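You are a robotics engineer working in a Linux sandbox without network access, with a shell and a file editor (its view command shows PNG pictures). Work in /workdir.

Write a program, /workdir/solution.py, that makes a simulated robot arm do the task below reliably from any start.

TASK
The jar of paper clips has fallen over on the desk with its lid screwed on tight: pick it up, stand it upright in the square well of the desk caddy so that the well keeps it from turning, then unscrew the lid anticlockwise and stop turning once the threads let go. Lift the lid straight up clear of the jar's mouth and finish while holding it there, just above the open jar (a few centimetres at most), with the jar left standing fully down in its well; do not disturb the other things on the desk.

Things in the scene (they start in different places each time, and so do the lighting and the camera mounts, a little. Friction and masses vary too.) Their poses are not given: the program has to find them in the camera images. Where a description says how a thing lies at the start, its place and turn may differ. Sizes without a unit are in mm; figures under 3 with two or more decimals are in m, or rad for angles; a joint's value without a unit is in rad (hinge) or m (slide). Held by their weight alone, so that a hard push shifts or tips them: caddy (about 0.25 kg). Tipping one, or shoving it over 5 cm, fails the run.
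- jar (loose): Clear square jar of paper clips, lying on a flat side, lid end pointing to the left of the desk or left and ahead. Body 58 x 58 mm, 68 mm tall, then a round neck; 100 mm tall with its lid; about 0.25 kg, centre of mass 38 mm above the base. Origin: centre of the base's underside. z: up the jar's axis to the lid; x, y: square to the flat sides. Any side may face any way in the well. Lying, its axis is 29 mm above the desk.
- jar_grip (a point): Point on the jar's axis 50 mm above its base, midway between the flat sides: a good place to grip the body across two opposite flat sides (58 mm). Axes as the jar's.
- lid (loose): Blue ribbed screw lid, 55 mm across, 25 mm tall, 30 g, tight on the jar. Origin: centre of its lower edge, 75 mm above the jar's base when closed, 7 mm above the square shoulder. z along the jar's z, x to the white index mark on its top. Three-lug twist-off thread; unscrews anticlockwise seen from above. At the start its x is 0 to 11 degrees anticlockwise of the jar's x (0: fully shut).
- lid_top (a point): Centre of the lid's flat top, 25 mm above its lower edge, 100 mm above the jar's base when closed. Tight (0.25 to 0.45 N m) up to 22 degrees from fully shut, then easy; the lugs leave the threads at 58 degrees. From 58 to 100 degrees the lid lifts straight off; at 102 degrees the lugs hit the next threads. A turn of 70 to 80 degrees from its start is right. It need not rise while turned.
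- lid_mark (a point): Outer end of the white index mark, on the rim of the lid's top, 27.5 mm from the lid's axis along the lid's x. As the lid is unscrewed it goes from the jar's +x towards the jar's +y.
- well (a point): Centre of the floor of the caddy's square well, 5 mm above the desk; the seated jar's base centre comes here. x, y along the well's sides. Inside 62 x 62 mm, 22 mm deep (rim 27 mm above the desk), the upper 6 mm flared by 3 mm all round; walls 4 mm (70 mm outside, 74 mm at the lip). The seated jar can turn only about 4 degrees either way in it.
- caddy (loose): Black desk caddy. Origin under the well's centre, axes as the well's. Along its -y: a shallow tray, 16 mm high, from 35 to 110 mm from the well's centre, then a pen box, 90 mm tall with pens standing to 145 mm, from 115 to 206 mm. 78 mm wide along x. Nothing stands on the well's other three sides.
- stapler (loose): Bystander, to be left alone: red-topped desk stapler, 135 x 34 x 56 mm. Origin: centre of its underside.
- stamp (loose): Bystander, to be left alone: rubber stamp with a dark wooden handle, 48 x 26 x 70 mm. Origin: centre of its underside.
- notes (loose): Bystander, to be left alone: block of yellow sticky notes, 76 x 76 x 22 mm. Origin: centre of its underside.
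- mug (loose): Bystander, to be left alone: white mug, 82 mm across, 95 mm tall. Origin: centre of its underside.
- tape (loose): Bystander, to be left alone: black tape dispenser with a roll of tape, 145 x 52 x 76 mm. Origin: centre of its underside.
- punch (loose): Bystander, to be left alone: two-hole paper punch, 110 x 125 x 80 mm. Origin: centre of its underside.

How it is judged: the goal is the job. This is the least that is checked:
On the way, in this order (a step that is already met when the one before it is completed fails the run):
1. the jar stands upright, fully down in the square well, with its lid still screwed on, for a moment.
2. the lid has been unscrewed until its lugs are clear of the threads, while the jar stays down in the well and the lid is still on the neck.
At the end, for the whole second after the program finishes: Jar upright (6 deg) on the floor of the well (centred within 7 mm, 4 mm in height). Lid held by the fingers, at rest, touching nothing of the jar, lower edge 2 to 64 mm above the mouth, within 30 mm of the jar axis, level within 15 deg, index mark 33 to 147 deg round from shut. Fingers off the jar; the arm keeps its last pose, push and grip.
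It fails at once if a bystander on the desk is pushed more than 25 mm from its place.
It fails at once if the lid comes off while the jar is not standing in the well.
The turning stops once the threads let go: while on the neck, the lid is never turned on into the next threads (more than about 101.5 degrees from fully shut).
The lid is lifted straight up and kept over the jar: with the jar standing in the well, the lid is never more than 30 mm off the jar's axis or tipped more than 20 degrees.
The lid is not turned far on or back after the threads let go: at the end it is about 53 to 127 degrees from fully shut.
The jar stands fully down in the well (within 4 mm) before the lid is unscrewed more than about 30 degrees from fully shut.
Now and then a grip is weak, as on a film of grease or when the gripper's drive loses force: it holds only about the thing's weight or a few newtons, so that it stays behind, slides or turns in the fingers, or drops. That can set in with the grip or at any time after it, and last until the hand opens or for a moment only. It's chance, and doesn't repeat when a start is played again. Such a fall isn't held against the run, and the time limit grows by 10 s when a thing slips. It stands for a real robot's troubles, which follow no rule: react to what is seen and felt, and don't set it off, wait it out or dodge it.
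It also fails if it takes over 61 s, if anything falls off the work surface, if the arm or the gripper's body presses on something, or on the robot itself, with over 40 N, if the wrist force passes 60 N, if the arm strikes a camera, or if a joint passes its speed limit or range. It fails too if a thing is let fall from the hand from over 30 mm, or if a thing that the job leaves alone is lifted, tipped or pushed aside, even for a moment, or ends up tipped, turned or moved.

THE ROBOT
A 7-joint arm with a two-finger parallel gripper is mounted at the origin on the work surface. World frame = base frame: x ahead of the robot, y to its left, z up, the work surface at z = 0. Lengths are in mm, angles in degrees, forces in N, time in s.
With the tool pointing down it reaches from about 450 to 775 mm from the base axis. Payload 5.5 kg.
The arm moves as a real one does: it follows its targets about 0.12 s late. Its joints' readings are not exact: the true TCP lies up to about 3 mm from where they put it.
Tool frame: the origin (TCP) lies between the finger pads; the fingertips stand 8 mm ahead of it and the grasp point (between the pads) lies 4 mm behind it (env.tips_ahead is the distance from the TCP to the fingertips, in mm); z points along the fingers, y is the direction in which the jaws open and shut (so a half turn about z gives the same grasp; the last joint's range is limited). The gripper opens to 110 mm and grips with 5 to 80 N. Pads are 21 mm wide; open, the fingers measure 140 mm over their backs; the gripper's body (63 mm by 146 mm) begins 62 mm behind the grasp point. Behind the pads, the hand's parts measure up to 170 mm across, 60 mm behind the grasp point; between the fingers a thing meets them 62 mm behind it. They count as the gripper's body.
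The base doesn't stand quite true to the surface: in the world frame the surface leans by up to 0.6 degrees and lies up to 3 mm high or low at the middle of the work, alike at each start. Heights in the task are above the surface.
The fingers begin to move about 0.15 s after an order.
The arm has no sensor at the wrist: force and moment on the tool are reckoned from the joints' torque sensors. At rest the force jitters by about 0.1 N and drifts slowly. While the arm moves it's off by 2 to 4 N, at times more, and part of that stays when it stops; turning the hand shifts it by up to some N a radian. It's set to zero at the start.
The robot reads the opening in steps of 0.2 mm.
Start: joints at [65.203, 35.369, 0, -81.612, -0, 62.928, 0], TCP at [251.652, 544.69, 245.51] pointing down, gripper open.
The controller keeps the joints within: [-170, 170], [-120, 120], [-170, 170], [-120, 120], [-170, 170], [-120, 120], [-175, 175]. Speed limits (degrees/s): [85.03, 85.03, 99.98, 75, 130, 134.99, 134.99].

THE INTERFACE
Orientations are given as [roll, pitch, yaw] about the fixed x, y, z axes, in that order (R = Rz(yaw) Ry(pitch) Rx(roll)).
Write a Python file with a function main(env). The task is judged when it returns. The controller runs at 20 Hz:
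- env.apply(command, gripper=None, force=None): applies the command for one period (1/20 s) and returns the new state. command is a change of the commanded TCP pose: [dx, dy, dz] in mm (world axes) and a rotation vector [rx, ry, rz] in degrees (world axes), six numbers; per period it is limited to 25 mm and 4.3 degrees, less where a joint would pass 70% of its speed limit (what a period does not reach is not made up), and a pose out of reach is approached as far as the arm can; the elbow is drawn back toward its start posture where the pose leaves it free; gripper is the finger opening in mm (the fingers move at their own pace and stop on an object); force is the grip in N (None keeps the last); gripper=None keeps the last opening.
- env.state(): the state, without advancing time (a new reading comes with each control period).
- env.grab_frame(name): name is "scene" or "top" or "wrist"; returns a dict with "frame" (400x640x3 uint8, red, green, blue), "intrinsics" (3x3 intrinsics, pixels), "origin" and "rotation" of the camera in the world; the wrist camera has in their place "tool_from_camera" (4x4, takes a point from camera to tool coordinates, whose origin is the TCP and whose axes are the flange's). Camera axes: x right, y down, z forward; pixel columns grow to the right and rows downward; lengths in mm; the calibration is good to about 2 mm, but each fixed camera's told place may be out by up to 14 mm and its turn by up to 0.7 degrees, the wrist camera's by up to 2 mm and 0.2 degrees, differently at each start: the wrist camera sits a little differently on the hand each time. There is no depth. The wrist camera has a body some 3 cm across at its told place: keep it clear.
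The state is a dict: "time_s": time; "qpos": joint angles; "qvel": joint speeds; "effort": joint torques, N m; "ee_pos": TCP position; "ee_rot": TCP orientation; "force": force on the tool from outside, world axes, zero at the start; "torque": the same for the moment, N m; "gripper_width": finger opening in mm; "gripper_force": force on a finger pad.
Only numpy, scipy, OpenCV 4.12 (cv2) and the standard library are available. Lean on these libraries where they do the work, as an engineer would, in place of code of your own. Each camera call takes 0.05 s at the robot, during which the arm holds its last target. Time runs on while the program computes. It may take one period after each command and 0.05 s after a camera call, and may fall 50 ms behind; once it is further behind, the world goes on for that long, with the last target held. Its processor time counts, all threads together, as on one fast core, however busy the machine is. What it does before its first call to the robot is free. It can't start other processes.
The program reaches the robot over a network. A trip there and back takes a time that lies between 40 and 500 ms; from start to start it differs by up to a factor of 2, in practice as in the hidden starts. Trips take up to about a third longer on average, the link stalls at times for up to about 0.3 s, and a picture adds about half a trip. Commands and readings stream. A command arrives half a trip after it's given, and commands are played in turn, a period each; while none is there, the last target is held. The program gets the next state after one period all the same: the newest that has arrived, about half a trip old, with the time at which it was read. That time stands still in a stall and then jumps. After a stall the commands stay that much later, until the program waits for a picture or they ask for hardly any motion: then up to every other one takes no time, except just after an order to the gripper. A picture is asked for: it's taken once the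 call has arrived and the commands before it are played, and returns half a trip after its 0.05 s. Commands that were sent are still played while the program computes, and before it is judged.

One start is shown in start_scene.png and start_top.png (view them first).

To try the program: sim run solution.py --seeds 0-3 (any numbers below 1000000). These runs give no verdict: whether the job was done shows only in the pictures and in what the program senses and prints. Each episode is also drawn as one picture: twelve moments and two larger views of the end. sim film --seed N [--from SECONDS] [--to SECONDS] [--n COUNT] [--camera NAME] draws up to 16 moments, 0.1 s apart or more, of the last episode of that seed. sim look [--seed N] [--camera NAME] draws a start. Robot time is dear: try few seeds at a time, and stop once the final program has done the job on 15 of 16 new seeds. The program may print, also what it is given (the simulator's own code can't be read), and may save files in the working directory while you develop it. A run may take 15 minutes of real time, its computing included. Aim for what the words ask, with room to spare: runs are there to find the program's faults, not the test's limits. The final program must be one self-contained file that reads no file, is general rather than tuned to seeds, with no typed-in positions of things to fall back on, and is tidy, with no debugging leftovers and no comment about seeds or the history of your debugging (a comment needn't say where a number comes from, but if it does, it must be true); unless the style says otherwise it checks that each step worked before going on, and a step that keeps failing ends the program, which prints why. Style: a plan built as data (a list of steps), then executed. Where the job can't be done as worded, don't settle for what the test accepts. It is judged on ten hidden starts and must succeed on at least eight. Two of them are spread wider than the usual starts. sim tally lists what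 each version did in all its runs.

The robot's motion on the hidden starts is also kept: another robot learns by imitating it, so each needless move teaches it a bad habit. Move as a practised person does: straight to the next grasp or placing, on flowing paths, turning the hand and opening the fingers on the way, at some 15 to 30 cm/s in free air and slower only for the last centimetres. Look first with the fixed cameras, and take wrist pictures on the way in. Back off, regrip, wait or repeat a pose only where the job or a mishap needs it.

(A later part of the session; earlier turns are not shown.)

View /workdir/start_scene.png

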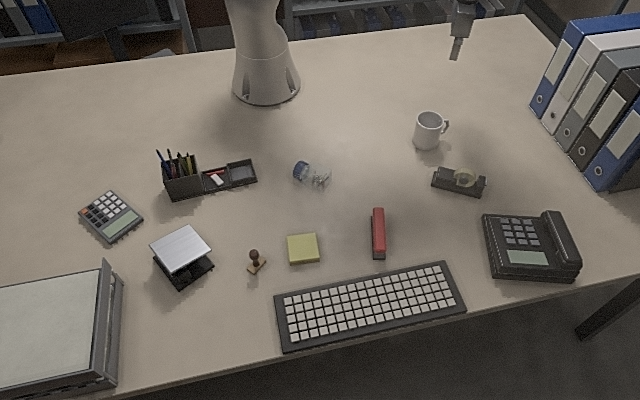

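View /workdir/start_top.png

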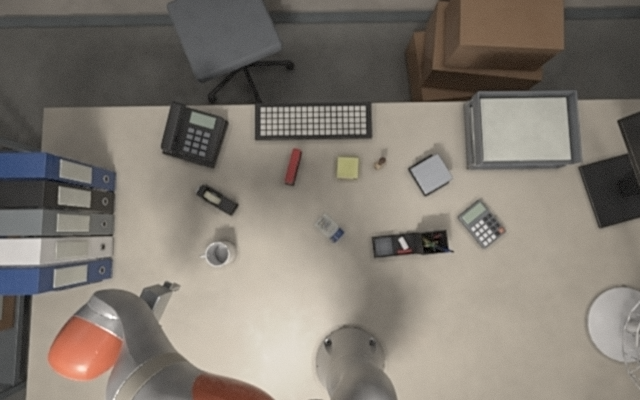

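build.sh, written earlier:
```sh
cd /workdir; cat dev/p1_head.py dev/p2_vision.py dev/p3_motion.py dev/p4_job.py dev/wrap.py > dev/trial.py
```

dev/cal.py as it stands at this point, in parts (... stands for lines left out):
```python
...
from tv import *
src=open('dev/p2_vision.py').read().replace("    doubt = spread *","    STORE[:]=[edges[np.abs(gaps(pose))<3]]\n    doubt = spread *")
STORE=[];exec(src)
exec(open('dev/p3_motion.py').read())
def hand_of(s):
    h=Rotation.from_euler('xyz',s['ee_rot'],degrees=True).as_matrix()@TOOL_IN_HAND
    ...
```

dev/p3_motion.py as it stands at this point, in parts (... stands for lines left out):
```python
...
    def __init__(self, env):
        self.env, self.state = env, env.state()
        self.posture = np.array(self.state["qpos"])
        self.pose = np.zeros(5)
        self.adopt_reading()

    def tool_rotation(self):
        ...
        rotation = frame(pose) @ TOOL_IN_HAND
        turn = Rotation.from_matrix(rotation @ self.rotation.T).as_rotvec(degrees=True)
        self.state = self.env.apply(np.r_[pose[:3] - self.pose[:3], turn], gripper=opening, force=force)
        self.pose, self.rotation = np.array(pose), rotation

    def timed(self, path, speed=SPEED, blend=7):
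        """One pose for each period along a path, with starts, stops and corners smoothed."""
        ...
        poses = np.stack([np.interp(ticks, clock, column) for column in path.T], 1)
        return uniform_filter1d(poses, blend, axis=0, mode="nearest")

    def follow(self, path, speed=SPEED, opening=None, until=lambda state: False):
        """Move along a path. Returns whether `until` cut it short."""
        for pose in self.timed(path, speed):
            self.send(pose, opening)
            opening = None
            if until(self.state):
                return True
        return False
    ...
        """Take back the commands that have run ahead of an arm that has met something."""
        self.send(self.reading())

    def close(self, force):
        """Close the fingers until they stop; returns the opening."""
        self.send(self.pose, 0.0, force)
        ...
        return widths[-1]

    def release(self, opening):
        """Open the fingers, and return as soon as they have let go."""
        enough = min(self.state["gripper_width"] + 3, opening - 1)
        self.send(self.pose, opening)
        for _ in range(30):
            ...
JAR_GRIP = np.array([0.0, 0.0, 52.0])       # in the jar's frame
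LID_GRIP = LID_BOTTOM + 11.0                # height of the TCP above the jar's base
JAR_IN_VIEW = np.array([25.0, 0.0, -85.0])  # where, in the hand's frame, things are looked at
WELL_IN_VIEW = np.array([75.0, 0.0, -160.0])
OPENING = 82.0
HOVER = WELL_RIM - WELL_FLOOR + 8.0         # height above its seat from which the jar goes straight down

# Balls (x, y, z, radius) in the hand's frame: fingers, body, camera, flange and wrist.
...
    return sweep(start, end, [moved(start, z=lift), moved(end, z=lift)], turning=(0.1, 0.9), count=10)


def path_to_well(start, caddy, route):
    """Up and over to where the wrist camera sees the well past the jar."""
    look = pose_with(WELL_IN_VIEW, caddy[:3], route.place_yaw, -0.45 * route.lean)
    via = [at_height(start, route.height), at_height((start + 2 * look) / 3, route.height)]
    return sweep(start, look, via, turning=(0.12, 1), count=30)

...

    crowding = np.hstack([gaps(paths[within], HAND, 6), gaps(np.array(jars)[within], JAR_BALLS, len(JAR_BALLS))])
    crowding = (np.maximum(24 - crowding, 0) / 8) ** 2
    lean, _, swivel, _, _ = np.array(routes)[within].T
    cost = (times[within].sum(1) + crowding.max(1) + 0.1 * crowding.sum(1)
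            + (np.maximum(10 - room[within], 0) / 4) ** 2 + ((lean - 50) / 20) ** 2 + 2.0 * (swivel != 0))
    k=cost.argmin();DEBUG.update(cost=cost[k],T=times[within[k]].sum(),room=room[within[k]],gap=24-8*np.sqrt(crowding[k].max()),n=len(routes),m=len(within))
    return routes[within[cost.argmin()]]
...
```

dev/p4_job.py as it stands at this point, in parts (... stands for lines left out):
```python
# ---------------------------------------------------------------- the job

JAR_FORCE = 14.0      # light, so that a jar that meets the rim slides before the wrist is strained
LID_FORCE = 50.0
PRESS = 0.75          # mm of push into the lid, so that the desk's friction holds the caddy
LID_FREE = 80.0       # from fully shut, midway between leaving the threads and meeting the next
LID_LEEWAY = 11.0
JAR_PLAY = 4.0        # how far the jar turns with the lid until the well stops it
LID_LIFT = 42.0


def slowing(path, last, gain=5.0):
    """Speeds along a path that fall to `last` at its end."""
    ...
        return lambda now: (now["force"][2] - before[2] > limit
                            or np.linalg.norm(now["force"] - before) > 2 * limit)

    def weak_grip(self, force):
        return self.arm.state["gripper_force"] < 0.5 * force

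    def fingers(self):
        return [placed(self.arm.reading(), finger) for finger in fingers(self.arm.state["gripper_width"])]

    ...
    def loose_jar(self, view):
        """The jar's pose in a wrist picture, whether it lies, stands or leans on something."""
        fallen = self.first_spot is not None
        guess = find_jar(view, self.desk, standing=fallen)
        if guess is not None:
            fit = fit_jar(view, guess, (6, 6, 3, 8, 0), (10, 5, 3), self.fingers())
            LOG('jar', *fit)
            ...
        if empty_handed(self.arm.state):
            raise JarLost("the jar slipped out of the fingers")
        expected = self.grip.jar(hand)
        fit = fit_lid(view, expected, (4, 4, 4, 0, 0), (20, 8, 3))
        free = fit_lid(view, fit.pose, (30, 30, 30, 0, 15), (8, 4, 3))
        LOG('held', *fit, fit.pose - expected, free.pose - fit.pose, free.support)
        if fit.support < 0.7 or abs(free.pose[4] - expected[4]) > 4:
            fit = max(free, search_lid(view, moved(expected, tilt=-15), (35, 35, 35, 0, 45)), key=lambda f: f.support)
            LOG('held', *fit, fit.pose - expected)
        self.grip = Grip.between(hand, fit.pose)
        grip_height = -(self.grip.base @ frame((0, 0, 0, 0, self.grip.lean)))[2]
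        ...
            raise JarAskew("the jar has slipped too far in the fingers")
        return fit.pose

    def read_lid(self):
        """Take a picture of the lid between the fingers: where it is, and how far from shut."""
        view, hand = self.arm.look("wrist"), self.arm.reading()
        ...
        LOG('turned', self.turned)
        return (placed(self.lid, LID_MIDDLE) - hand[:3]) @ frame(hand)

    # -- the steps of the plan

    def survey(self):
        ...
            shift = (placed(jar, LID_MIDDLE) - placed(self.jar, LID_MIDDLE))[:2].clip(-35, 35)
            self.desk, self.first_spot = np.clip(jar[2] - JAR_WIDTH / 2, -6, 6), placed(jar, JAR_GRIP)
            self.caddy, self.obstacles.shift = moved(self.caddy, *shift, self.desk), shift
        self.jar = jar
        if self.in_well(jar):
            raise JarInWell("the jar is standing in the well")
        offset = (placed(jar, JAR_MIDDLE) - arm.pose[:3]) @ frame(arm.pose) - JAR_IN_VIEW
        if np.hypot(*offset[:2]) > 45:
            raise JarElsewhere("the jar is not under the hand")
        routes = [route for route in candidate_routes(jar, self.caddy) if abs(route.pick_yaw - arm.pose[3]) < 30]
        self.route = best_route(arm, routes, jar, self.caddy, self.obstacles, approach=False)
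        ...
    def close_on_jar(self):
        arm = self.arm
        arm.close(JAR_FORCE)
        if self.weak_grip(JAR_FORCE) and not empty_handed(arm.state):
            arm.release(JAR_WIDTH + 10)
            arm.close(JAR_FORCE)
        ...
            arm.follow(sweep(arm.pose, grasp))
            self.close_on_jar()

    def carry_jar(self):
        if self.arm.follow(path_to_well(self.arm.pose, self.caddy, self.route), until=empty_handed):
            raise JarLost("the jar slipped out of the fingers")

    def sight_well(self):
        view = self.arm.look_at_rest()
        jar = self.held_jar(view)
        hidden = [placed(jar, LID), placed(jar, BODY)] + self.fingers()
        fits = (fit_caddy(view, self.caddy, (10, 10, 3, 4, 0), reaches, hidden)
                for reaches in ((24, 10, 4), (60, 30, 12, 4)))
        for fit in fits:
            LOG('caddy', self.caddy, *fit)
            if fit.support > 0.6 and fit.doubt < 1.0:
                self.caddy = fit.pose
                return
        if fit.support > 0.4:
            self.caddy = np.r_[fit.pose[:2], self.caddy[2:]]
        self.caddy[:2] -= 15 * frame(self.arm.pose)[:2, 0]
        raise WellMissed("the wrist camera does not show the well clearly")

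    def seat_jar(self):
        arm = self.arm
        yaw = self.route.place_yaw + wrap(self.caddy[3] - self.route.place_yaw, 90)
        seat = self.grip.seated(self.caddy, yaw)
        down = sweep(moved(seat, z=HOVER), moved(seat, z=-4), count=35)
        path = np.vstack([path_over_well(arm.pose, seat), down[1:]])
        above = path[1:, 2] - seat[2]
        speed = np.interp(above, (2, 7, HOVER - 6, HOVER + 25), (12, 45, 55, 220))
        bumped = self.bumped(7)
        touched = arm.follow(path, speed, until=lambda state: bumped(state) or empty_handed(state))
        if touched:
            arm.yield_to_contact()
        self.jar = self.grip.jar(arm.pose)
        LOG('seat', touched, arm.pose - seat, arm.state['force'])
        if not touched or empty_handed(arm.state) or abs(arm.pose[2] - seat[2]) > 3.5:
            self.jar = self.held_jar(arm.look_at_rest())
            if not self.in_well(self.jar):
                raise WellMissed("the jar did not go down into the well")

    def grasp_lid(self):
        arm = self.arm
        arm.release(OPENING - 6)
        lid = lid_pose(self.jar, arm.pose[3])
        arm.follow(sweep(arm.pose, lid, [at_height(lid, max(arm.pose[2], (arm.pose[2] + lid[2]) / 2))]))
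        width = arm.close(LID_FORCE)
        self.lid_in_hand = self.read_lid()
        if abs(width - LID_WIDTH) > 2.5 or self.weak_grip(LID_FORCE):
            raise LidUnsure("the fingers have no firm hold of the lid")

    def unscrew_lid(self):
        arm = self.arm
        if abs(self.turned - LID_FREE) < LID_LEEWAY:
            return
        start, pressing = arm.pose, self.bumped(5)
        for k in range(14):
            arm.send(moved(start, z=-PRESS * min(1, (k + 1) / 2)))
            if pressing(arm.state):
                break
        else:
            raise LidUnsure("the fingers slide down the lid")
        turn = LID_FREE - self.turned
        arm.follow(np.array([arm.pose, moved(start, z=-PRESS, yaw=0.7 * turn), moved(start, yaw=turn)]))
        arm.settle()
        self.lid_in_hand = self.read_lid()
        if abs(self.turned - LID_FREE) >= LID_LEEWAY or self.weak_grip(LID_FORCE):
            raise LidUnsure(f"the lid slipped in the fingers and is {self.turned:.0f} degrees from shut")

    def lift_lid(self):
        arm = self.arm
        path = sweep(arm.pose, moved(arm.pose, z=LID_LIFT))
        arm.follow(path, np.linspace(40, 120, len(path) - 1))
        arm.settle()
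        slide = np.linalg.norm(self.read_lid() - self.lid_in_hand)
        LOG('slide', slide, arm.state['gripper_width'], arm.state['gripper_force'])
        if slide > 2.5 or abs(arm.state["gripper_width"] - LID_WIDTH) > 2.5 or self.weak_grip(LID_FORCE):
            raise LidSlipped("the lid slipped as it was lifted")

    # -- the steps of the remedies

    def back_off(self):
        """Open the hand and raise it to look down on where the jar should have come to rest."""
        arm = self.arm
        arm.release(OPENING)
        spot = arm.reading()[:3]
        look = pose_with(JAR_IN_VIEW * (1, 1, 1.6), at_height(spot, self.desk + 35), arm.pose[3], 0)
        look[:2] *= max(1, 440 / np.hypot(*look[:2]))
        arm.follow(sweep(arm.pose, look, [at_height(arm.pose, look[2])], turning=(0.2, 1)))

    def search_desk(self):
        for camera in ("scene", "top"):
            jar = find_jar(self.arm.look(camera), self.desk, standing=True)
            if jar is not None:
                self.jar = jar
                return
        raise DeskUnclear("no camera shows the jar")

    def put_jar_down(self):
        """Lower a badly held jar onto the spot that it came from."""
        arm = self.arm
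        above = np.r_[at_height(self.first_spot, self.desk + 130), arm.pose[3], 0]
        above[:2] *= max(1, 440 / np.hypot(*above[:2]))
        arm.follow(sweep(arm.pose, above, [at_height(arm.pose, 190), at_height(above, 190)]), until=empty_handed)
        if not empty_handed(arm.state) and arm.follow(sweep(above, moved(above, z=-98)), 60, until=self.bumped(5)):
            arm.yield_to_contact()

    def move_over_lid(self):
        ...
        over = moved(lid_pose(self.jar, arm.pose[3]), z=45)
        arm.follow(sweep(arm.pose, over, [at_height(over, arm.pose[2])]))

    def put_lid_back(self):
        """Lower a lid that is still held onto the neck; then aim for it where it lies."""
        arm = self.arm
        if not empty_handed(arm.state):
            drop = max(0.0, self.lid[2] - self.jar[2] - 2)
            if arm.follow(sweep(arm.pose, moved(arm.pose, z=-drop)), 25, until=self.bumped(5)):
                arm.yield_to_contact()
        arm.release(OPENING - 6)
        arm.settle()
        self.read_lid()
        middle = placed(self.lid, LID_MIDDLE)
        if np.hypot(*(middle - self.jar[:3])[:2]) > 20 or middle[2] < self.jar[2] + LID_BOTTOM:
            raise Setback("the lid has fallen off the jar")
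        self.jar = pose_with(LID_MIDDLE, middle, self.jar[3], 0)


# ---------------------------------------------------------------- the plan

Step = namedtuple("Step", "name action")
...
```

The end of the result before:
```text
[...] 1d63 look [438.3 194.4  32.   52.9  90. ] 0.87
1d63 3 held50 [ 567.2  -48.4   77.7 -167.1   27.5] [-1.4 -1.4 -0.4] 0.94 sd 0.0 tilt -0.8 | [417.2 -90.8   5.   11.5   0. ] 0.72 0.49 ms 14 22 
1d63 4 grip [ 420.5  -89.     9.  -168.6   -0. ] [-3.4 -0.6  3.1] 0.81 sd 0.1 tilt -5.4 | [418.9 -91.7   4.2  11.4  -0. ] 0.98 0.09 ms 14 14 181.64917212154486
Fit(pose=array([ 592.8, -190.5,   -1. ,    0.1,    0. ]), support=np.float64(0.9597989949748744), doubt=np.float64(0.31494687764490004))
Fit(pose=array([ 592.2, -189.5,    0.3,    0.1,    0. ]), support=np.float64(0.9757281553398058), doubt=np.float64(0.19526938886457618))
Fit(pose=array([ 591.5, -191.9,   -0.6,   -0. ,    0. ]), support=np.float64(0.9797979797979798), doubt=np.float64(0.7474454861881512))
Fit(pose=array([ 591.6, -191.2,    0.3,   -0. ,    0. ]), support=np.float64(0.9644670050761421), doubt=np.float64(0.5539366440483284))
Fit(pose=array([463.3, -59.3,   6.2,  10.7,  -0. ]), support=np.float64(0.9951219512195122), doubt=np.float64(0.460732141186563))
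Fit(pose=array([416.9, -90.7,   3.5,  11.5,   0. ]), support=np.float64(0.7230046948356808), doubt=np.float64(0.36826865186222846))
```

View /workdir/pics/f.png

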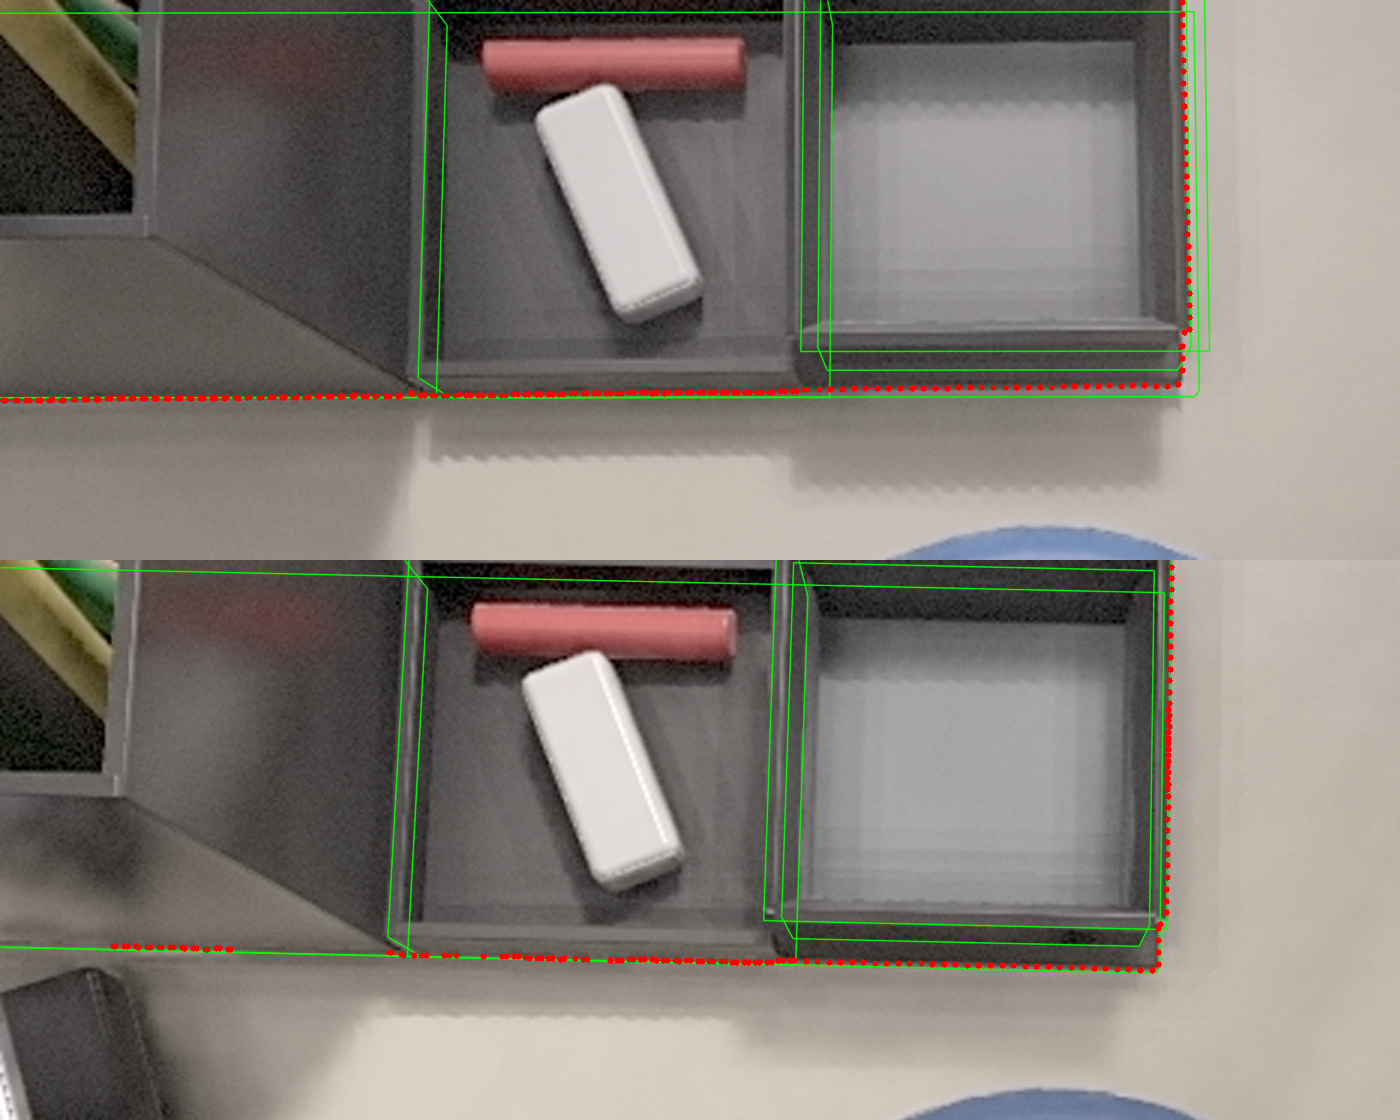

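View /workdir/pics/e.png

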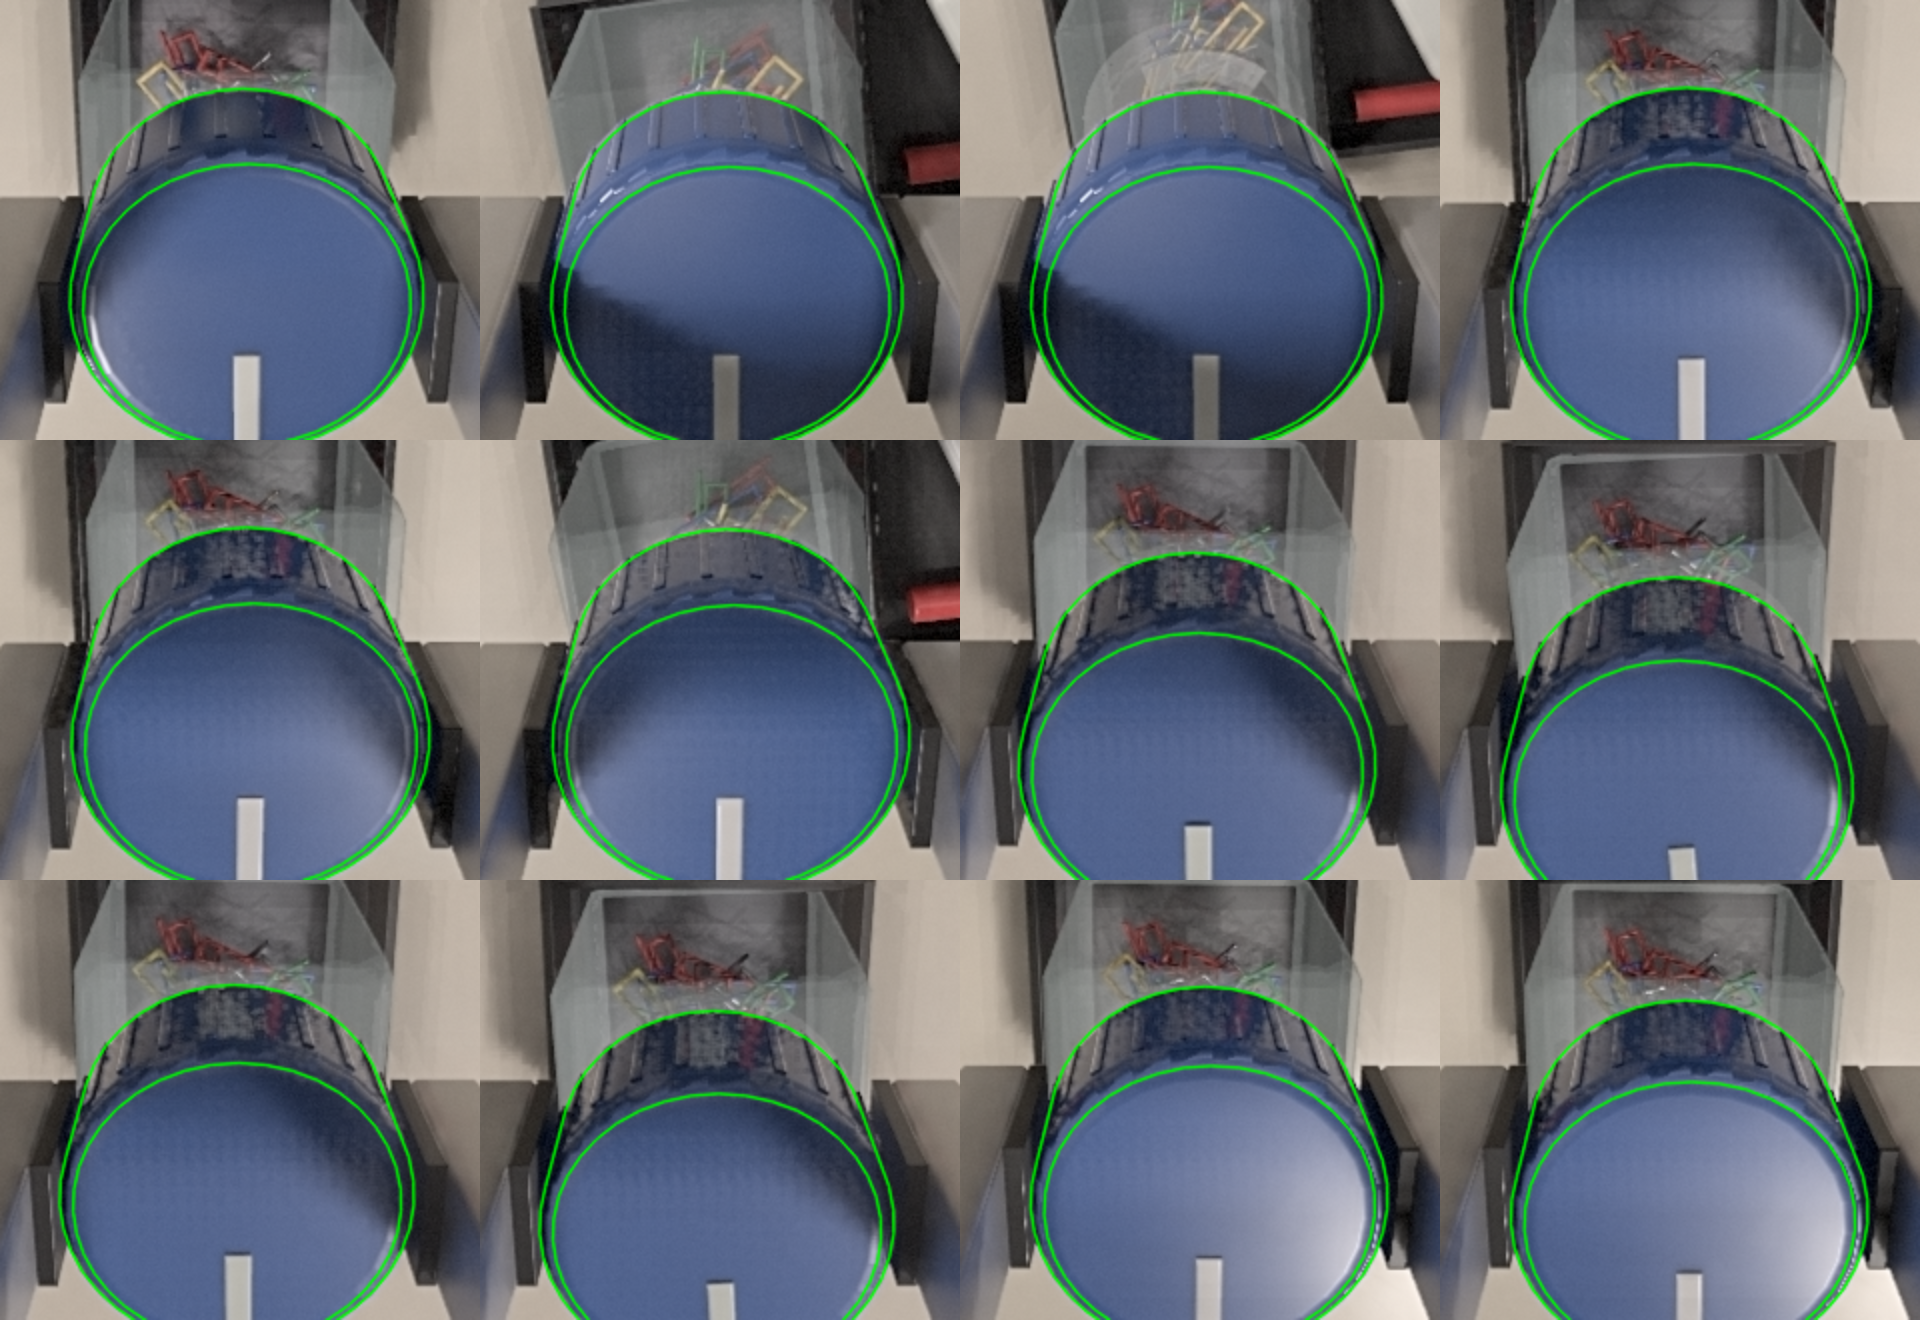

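```bash
cd /workdir; python3 - <<'E'
def rep(s,a,b):
    assert a in s,a
    return s.replace(a,b)
s=open('dev/p3_motion.py').read()
s=rep(s,"WELL_IN_VIEW = np.array([75.0, 0.0, -160.0])\n","WELL_IN_VIEW = np.array([75.0, 0.0, -160.0])\nWELL_IN_SIDE_VIEW = np.array([66.0, 0.0, -200.0])  # from a side, the range needs the far wall too\n")
s=rep(s,"    look = pose_with(WELL_IN_VIEW, caddy[:3], route.place_yaw, -0.45 * route.lean)\n","    in_view = WELL_IN_SIDE_VIEW if from_side(caddy, route) else WELL_IN_VIEW\n    look = pose_with(in_view, caddy[:3], route.place_yaw, -0.45 * route.lean)\n")
s=rep(s,"at_height((start + 2 * look) / 3, route.height)]","at_height((start + 2 * look) / 3, max(route.height, look[2]))]")
s=rep(s,"def path_to_well",'''def from_side(caddy, route):
    return abs(wrap(route.place_yaw - caddy[3] + 90)) > 45


def path_to_well''')
s=rep(s,"    lean, _, swivel, _, _ = np.array(routes)[within].T\n","    habit = [((r.lean - 50) / 20) ** 2 + 2.0 * bool(r.swivel) + 0.7 * from_side(caddy, r) for r in routes]\n")
s=rep(s,"((lean - 50) / 20) ** 2 + 2.0 * (swivel != 0))","np.array(habit)[within])")
s=rep(s,"def follow(self, path, speed=SPEED, opening=None, until","def follow(self, path, speed=SPEED, opening=None, force=None, until")
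s=rep(s,"            self.send(pose, opening)\n            opening = None\n","            self.send(pose, opening, force)\n            opening = force = None\n")
s=rep(s,"        self.pose, self.rotation = np.array(pose), rotation\n","        self.pose, self.rotation, self.force = np.array(pose), rotation, force or self.force\n")
s=rep(s,"        self.pose = np.zeros(5)\n","        self.pose, self.force = np.zeros(5), 0.0\n")
s=rep(s,"    def close(self",'''    def grip_is_weak(self):
        return self.state["gripper_force"] < 0.5 * self.force

    def close(self''')
open('dev/p3_motion.py','w').write(s)

s=open('dev/p4_job.py').read()
s=rep(s,"JAR_FORCE = 14.0      # light, so that a jar that meets the rim slides before the wrist is strained\nLID_FORCE = 50.0\n","FIRM = 45.0           # grip for carrying and turning\nLIGHT = 20.0          # grip for setting down: the thing slides before the wrist is strained\n")
s=rep(s,'''    def weak_grip(self, force):
        return self.arm.state["gripper_force"] < 0.5 * force

''','')
s=s.replace("self.weak_grip(JAR_FORCE)","arm.grip_is_weak()").replace("self.weak_grip(LID_FORCE)","arm.grip_is_weak()").replace("JAR_FORCE","FIRM").replace("LID_FORCE","FIRM")
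s=rep(s,'''        guess = find_jar(view, self.desk, standing=fallen)
''','''        if fallen:
            fit = fit_lid(view, moved(self.caddy, z=WELL_FLOOR), (4, 4, 3, 0, 0), span=14)
            LOG('jar', *fit)
            if fit.support > 0.7 and self.in_well(fit.pose):
                return fit.pose
        guess = find_jar(view, self.desk, standing=fallen)
''')
s=rep(s,'''        fit = fit_lid(view, expected, (4, 4, 4, 0, 0), (20, 8, 3))
        free = fit_lid(view, fit.pose, (30, 30, 30, 0, 15), (8, 4, 3))
''','''        fit = fit_lid(view, expected, (4, 4, 4, 0, 0), span=20)
        free = fit_lid(view, fit.pose, (30, 30, 30, 0, 15))
''')
s=rep(s,'''        if fit.support < 0.7 or abs(free.pose[4] - expected[4]) > 4:
            fit = max(free, search_lid(view, moved(expected, tilt=-15), (35, 35, 35, 0, 45)), key=lambda f: f.support)
''','''        if fit.support < 0.8 or abs(free.pose[4] - expected[4]) > 3:
            fit = free
        if fit.support < 0.8:
            guess = pose_with(JAR_GRIP, placed(expected, JAR_GRIP), hand[3], expected[4] - 15)
            fit = max(fit, search_lid(view, guess, (35, 35, 35, 0, 45)), key=lambda f: f.support)
''')
a=s.index("    def read_lid");b=s.index("    # -- the steps of the plan")
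s=s[:a]+'''    def read_lid(self, expected):
        """Take a picture of the lid under the hand: where it is, and how far from shut."""
        view, hand = self.arm.look("wrist"), self.arm.reading()
        expected = np.r_[expected[:3], hand[3], 0]
        fit = fit_lid(view, expected, (4, 4, 4, 0, 0), span=20)
        if fit.support < 0.55:
            fit = max(fit, search_lid(view, expected, (15, 15, 25, 90, 20)), key=lambda f: f.support)
        hidden = [placed(fit.pose, LID), placed(self.jar, BODY)] + self.fingers()
        caddy = fit_caddy(view, self.caddy, (3, 3, 1, 5, 0), 10, hidden)
        LOG('lid', hand, fit.pose, fit.support, *caddy)
        if caddy.support > 0.5:
            self.caddy = np.r_[caddy.pose[:2], self.caddy[2], caddy.pose[3:]]
        if self.shut is None and (fit.support < 0.55 or not self.in_well(fit.pose)):
            raise JarLost("the jar is not standing in the well")
        if fit.support < 0.55:
            raise LidSlipped("the lid is not where it should be")
        self.lid = pose_with(LID_MIDDLE, placed(fit.pose, LID_MIDDLE), hand[3], 0)
        mark = mark_angle(view, fit.pose) - self.caddy[3]
        if self.shut is None:
            self.shut = 90 * round((mark - 5) / 90) + JAR_PLAY
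        self.turned = wrap(mark - self.shut)
        LOG('turned', self.turned, self.lid_offset())
        return view

    def lid_offset(self):
        """How far the lid as last seen is from its proper place between the fingers."""
        hand = self.arm.reading()
        return (placed(self.lid, (0, 0, LID_GRIP)) - hand[:3]) @ frame(hand)

    def lid_held(self):
        return abs(self.arm.state["gripper_width"] - LID_WIDTH) < 2.5 and not self.arm.grip_is_weak()

    def jar_came_up(self, view):
        """Whether the jar's body shows under the lifted lid rather than down in the well."""
        hidden, image = [placed(self.lid, LID)] + self.fingers(), view.light + 3 * view.tint
        up, down = (fit_outline(view, [([BODY], image, 0.08)], np.r_[self.lid[:2], z, self.caddy[3] + JAR_PLAY, 0],
                                (1, 1, 0.5, 2, 0), (5, 3), hidden).support for z in (self.lid[2], self.jar[2]))
        LOG('body', up, down)
        return up > down + 0.2

'''+s[b:]
s=rep(s,"        self.jar = jar\n        if self.in_well(jar):","        self.jar = self.lid = jar\n        if self.in_well(jar):")
a=s.index("    def carry_jar");b=s.index("    # -- the steps of the remedies")
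s=s[:a]+'''    def carry_jar(self):
        arm, clear = self.arm, self.arm.pose
        if np.hypot(*(self.grip.jar(arm.pose) - self.caddy)[:2]) < 30:
            clear = moved(arm.pose, z=HOVER)
        path = np.vstack([sweep(arm.pose, clear, count=3), path_to_well(clear, self.caddy, self.route)])
        if arm.follow(path, force=FIRM, until=empty_handed):
            raise JarLost("the jar slipped out of the fingers")

    def sight_well(self):
        view = self.arm.look_at_rest()
        jar = self.held_jar(view)
        hidden = [placed(jar, LID), placed(jar, BODY)] + self.fingers()
        for span, turn in ((24, 0), (56, 0), (56, -6), (56, 6)):
            fit = fit_caddy(view, moved(self.caddy, yaw=turn), (15, 15, 3, 4, 0), span, hidden)
            LOG('caddy', self.caddy, *fit)
            if fit.support > 0.6 and fit.doubt < 1.0 and abs(fit.pose[2] - self.desk) < 9:
                self.caddy = fit.pose
                return
        self.caddy = match_caddy(view, self.caddy, 60)[1]
        raise WellMissed("the wrist camera does not show the well clearly")

    def seat_jar(self):
        arm = self.arm
        seat = self.grip.seated(self.caddy, self.route.place_yaw + wrap(self.caddy[3] - self.route.place_yaw, 90))
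        down = sweep(moved(seat, z=HOVER), moved(seat, z=-4), count=35)
        path = np.vstack([path_over_well(arm.pose, seat), down[1:]])
        speed = np.interp(path[1:, 2] - seat[2], (2, 7, HOVER - 6, HOVER + 25), (12, 40, 40, 220))
        unloaded = arm.state["force"][2]

        def stopped(state):
            """Brushing the flare is let pass; near the floor a light touch is enough."""
            nonlocal unloaded
            above, push = state["ee_pos"][2] - seat[2], state["force"][2] - unloaded
            if above > HOVER - 4:
                unloaded += 0.3 * push
            return push > (16 if above > 5 else 5) or empty_handed(state)

        touched = arm.follow(path, speed, force=LIGHT, until=stopped)
        if touched:
            arm.yield_to_contact()
        self.jar = self.grip.jar(arm.pose)
        LOG('seat', touched, arm.pose - seat, arm.state['force'])
        if not touched or empty_handed(arm.state) or abs(arm.pose[2] - seat[2]) > 3.5:
            self.jar = self.held_jar(arm.look_at_rest())
            if not self.in_well(self.jar):
                raise WellMissed("the jar did not go down into the well")
        self.lid = self.jar

    def grasp_lid(self):
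        arm = self.arm
        arm.release(LID_OPENING)
        grasp = lid_pose(self.lid, arm.pose[3])
        arm.follow(sweep(arm.pose, grasp, [at_height(grasp, max(arm.pose[2], (arm.pose[2] + grasp[2]) / 2))]))
        arm.close(FIRM)
        self.read_lid(self.lid)
        if not self.lid_held() or np.abs(self.lid_offset()).max() > 5:
            raise LidUnsure("the fingers have no firm hold of the lid")

    def unscrew_lid(self):
        arm = self.arm
        if abs(self.turned - LID_FREE) < LID_LEEWAY:
            return
        start, axis, pressing = arm.pose, self.lid_offset() * (1, 0, 0), self.bumped(5)
        for k in range(14):
            arm.send(moved(start, z=-PRESS * min(1, (k + 1) / 2)))
            if pressing(arm.state):
                break
        else:
            raise LidUnsure("the fingers slide down the lid")
        path = np.array([pose_with(axis, placed(start, axis), start[3] + turn, 0)
                         for turn in np.linspace(0, LID_FREE - self.turned, 13)])
        path[:, 2] -= PRESS * np.linspace(4, 0, len(path)).clip(0, 1)
        arm.follow(path)
        arm.settle()
        self.read_lid(self.lid)
        if abs(self.turned - LID_FREE) >= LID_LEEWAY or not self.lid_held():
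            raise LidUnsure(f"the lid slipped in the fingers and is {self.turned:.0f} degrees from shut")

    def lift_lid(self):
        arm, before = self.arm, self.lid_offset()
        path = sweep(arm.pose, moved(arm.pose, z=LID_LIFT))
        arm.follow(path, np.linspace(40, 120, len(path) - 1), until=empty_handed)
        arm.settle()
        self.lid = moved(self.lid, z=arm.pose[2] - path[0, 2])
        if empty_handed(arm.state):
            raise LidSlipped("the lid slipped out of the fingers")
        view = self.read_lid(self.lid)
        if np.linalg.norm(self.lid_offset() - before) > 3 or not self.lid_held():
            raise LidSlipped("the lid slipped in the fingers as it was lifted")
        if self.jar_came_up(view):
            raise LidSlipped("the jar came up with the lid")

'''+s[b:]
s=rep(s,"LID_LIFT = 42.0\n","LID_LIFT = 42.0\nLID_OPENING = 76.0\n")
s=rep(s,'''                self.jar = jar
                return
''','''                self.jar = jar
                if jar[4] == 0 and np.hypot(*(jar - self.caddy)[:2]) < 35:
                    self.jar = self.lid = moved(self.caddy, z=WELL_FLOOR)
                    raise JarInWell("the jar is standing in the well")
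                return
''')
s=rep(s,'''        if not empty_handed(arm.state) and arm.follow(sweep(above, moved(above, z=-98)), 60, until=self.bumped(5)):
''','''        down = sweep(above, moved(above, z=-98))
        if not empty_handed(arm.state) and arm.follow(down, 60, force=LIGHT / 2, until=self.bumped(5)):
''')
a=s.index("    def put_lid_back");b=s.index("# ---------------------------------------------------------------- the plan")
s=s[:a]+'''    def put_lid_back(self):
        """Lower a lid that is still held onto the neck, let go, and see where it lies."""
        arm = self.arm
        if not empty_handed(arm.state):
            down = sweep(arm.pose, moved(arm.pose, z=min(0.0, self.jar[2] + 1 - self.lid[2])))
            if arm.follow(down, 40, force=LIGHT / 2, until=self.bumped(5)):
                arm.yield_to_contact()
        arm.release(LID_OPENING)
        while arm.state["gripper_width"] < LID_OPENING - 5:
            arm.release(LID_OPENING)
        self.read_lid(self.jar)
        if np.hypot(*(self.lid - self.jar)[:2]) > 20 or self.lid[2] < self.jar[2] - 10:
            raise Setback("the lid has fallen off the jar")


'''+s[b:]
s=rep(s,'''        arm.release(LID_OPENING)
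        while arm.state["gripper_width"] < LID_OPENING - 5:
            arm.release(LID_OPENING)
''','''        arm.release(LID_OPENING)
        arm.settle()
''')
open('dev/p4_job.py','w').write(s)
s=open('dev/p3_motion.py').read()
s=rep(s,'enough = min(self.state["gripper_width"] + 3, opening - 1)','enough = JAR_WIDTH + 3')
s=rep(s,'return as soon as they have let go.','return as soon as they are wider than the jar.')
s=rep(s,"        enough = JAR_WIDTH + 3\n","").replace('> enough:','> JAR_WIDTH + 3:')
open('dev/p3_motion.py','w').write(s)
E
sh dev/build.sh; sim run dev/trial.py --seeds 2,4,6 || sim run dev/trial.py --seeds 2
```

```text
seed 2: ran (16.38 s, 0.62 s of it while the program computed)
  peaks (forces smoothed over 0.04 s; joint_speed as a share of its limit): {'wrist_N': 24.34, 'joint_speed': 0.62}
  printed:
     0.00 survey the desk
     0.36 survey [518.3 142.9  29.  290.6  90. ] [452.4 -70.2   0.   -4.1   0. ]
     0.36 approach the jar
     0.36 route [ 50.  -69.4   0.  -94.1 130. ] {'cost': 6.7, 'T': 6.5, 'room': 9.4, 'gap': 21.0, 'n': 54.0, 'm': 32.0}
     3.08 sight the jar
     3.41 jar [503.6 141.4  29.2 295.7  90. ] 0.9 0.15
     3.41 route [ 55.  -64.3   0.  -94.1 130. ] {'cost': 4.9, 'T': 4.6, 'room': 8.7, 'gap': 21.3, 'n': 54.0, 'm': 32.0}
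     3.41 grasp the jar
     4.72 carry the jar
     6.29 sight the well
     6.88 held [455.8  96.   74.2 -94.2  30.3] 0.95 0.04 [-0.9  2.   1.4  0.   0. ] [0.1 1.9 1.5 0.  1.6] 0.98
     6.88 caddy [444.9 -68.6   0.2  -4.1   0. ] [441.6 -73.1   3.2  -4.3  -0. ] 0.97 0.13
     6.88 seat the jar
     9.43 seat True [ 0.  -0.1 -2.9 -0.  -0. ] [-4.6  4.  17.4]
     9.43 grasp the lid
    11.85 lid [441.6 -73.3  91.4 -94.3  -0. ] [441.7 -70.7   7.5 -94.3  -0. ] 0.86 [442.9 -73.3   2.7  -4.7  -0. ] 0.99 3.0
    11.85 turned -0.27 [-2.6 -0.2  2.1]
    11.85 unscrew the lid
    13.78 lid [444.3 -71.3  91.4 -14.1   0. ] [440.9 -70.9   6.9 -14.1  -0. ] 0.7 [442.1 -73.6   2.6  -4.4  -0. ] 0.99 0.07
    13.78 turned 78.43 [-3.4 -0.4  1.5]
    13.78 lift the lid
    14.97 lid [444.4 -71.3 133.3 -14.   -0. ] [441.  -70.8  48.8 -14.   -0. ] 0.75 [442.2 -73.8   2.6  -4.6  -0. ] 0.99 0.08
    14.97 turned 79.64 [-3.5 -0.3  1.5]
    14.97 body 0.35 0.99
    Done: the lid is held above the open jar, 80 degrees from shut.
    TAG 403c
seed 4: ran (19.04 s, 0.62 s of it while the program computed)
  peaks (forces smoothed over 0.04 s; joint_speed as a share of its limit): {'wrist_N': 24.39, 'joint_speed': 0.6}
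  printed:
     0.00 survey the desk
     0.23 survey [531.9  30.1  29.  110.7  90. ] [453.  -51.1   0.   10.2   0. ]
     0.23 approach the jar
     0.23 route [  45.   110.7    0.  -169.8  130. ] {'cost': 10.0, 'T': 8.7, 'room': 16.7, 'gap': 18.6, 'n': 54.0, 'm': 22.0}
     2.82 sight the jar
     3.14 jar [541.4  26.2  28.4 110.1  90. ] 0.92 0.14
     3.14 route [  50.   110.1    0.  -169.8  130. ] {'cost': 8.1, 'T': 6.8, 'room': 16.7, 'gap': 18.1, 'n': 54.0, 'm': 24.0}
     3.14 grasp the jar
     4.61 carry the jar
     8.67 sight the well
     9.28 held [ 624.9  -25.2  116.6 -169.8   27.5] 1.0 0.03 [ 1.   0.7  0.2 -0.   0. ] [ 1.6  0.3  0.9 -0.   1.3] 1.0
     9.28 caddy [463.4 -54.7  -0.6  10.2   0. ] [461.9 -58.8   0.2  10.7  -0. ] 0.94 0.12
     9.28 seat the jar
    11.42 seat True [0.  0.  1.9 0.  0. ] [ 7.8  4.9 19.5]
    11.42 grasp the lid
    13.54 lid [ 461.9  -58.8   93.2 -169.3    0. ] [ 464.9  -58.3    6.5 -169.3   -0. ] 0.86 [463.7 -58.8   0.8  10.6  -0. ] 0.98 0.08
    13.54 turned -3.59 [-3.   0.1 -0.7]
    Setback in 'grasp the lid': the fingers have no firm hold of the lid.
    13.54 grasp the lid
    14.63 lid [ 464.9  -58.3   92.6 -169.3    0. ] [ 464.8  -58.4    6.6 -169.3   -0. ] 0.9 [463.7 -58.8   1.   10.6   0. ] 0.99 0.07
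    14.63 turned -2.58 [ 0.1  0.2 -0. ]
    14.63 unscrew the lid
    16.52 lid [464.8 -58.1  92.6 -86.8   0. ] [464.8 -58.4   6.7 -86.8   0. ] 0.66 [462.4 -59.1  -7.7  10.9   0. ] 0.88 2.96
    16.52 turned 79.11 [ 0.3 -0.   0.1]
    16.52 lift the lid
    17.65 lid [464.8 -58.2 134.5 -86.7   0. ] [464.7 -57.7  47.9 -86.7  -0. ] 0.71 [464.1 -57.5   1.3  10.6   0. ] 0.62 0.47
    17.65 turned 79.4 [-0.4 -0.1 -0.6]
    17.65 body 0.23 0.99
    Done: the lid is held above the open jar, 79 degrees from shut.
    TAG 548a
seed 6: ran (17.13 s, 0.57 s of it while the program computed)
  peaks (forces smoothed over 0.04 s; joint_speed as a share of its limit): {'wrist_N': 32.46, 'joint_speed': 0.6}
  printed:
     0.00 survey the desk
     0.27 survey [428.4 191.5  29.   45.9  90. ] [414.1 -95.8   0.   12.3   0. ]
     0.27 approach the jar
     0.27 route [  50.    45.9    0.  -167.7  130. ] {'cost': 8.6, 'T': 7.4, 'room': 18.4, 'gap': 18.7, 'n': 54.0, 'm': 18.0}
     2.33 sight the jar
     3.05 jar [438.3 194.4  32.1  52.9  90. ] 0.85 0.12
     3.05 route [  50.    52.9    0.  -167.7  130. ] {'cost': 6.8, 'T': 6.1, 'room': 19.3, 'gap': 21.8, 'n': 54.0, 'm': 18.0}
     3.05 grasp the jar
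     4.40 carry the jar
     7.71 sight the well
     7.95 held [ 575.7  -49.5  118.1 -167.6   27.5] 0.92 0.04 [ 0.5  1.6 -1.9 -0.   0. ] [ 1.9  0.4  1.5 -0.   1.5] 0.98
     7.95 caddy [416.  -86.    3.1  12.3   0. ] [416.4 -90.6   1.9  11.6   0. ] 0.83 0.14
     7.95 seat the jar
    10.18 seat True [ 0.   0.   0.9 -0.1 -0. ] [-3.3  1.3 28.1]
    10.18 grasp the lid
    12.41 lid [ 416.5  -90.6   93.9 -168.6   -0. ] [ 418.5  -89.6    9.2 -168.6   -0. ] 0.78 [419.  -91.7   3.8  11.4  -0. ] 0.98 0.1
    12.41 turned -1.39 [-2.1 -0.6  1.3]
    12.41 unscrew the lid
    14.27 lid [418.7 -92.3  93.9 -87.3  -0. ] [418.  -90.    8.9 -87.3   0. ] 0.73 [419.9 -92.9  -3.2  11.9  -0. ] 0.93 0.28
    14.27 turned 80.09 [-2.3 -0.6  1. ]
    14.27 lift the lid
    15.74 lid [418.7 -92.3 135.9 -87.2  -0. ] [417.9 -89.5  50.6 -87.2  -0. ] 0.7 [418.2 -92.5   4.5  11.7  -0. ] 0.92 0.32
    15.74 turned 80.31 [-2.8 -0.6  0.7]
    15.74 body 0.29 1.0
    Done: the lid is held above the open jar, 80 degrees from shut.
    TAG 1d63
seed 2 drawn, picture: /workdir/pics/film_23_2.png
seed 4 drawn, picture: /workdir/pics/film_23_4.png
seed 6 drawn, picture: /workdir/pics/film_23_6.png
3 run
```

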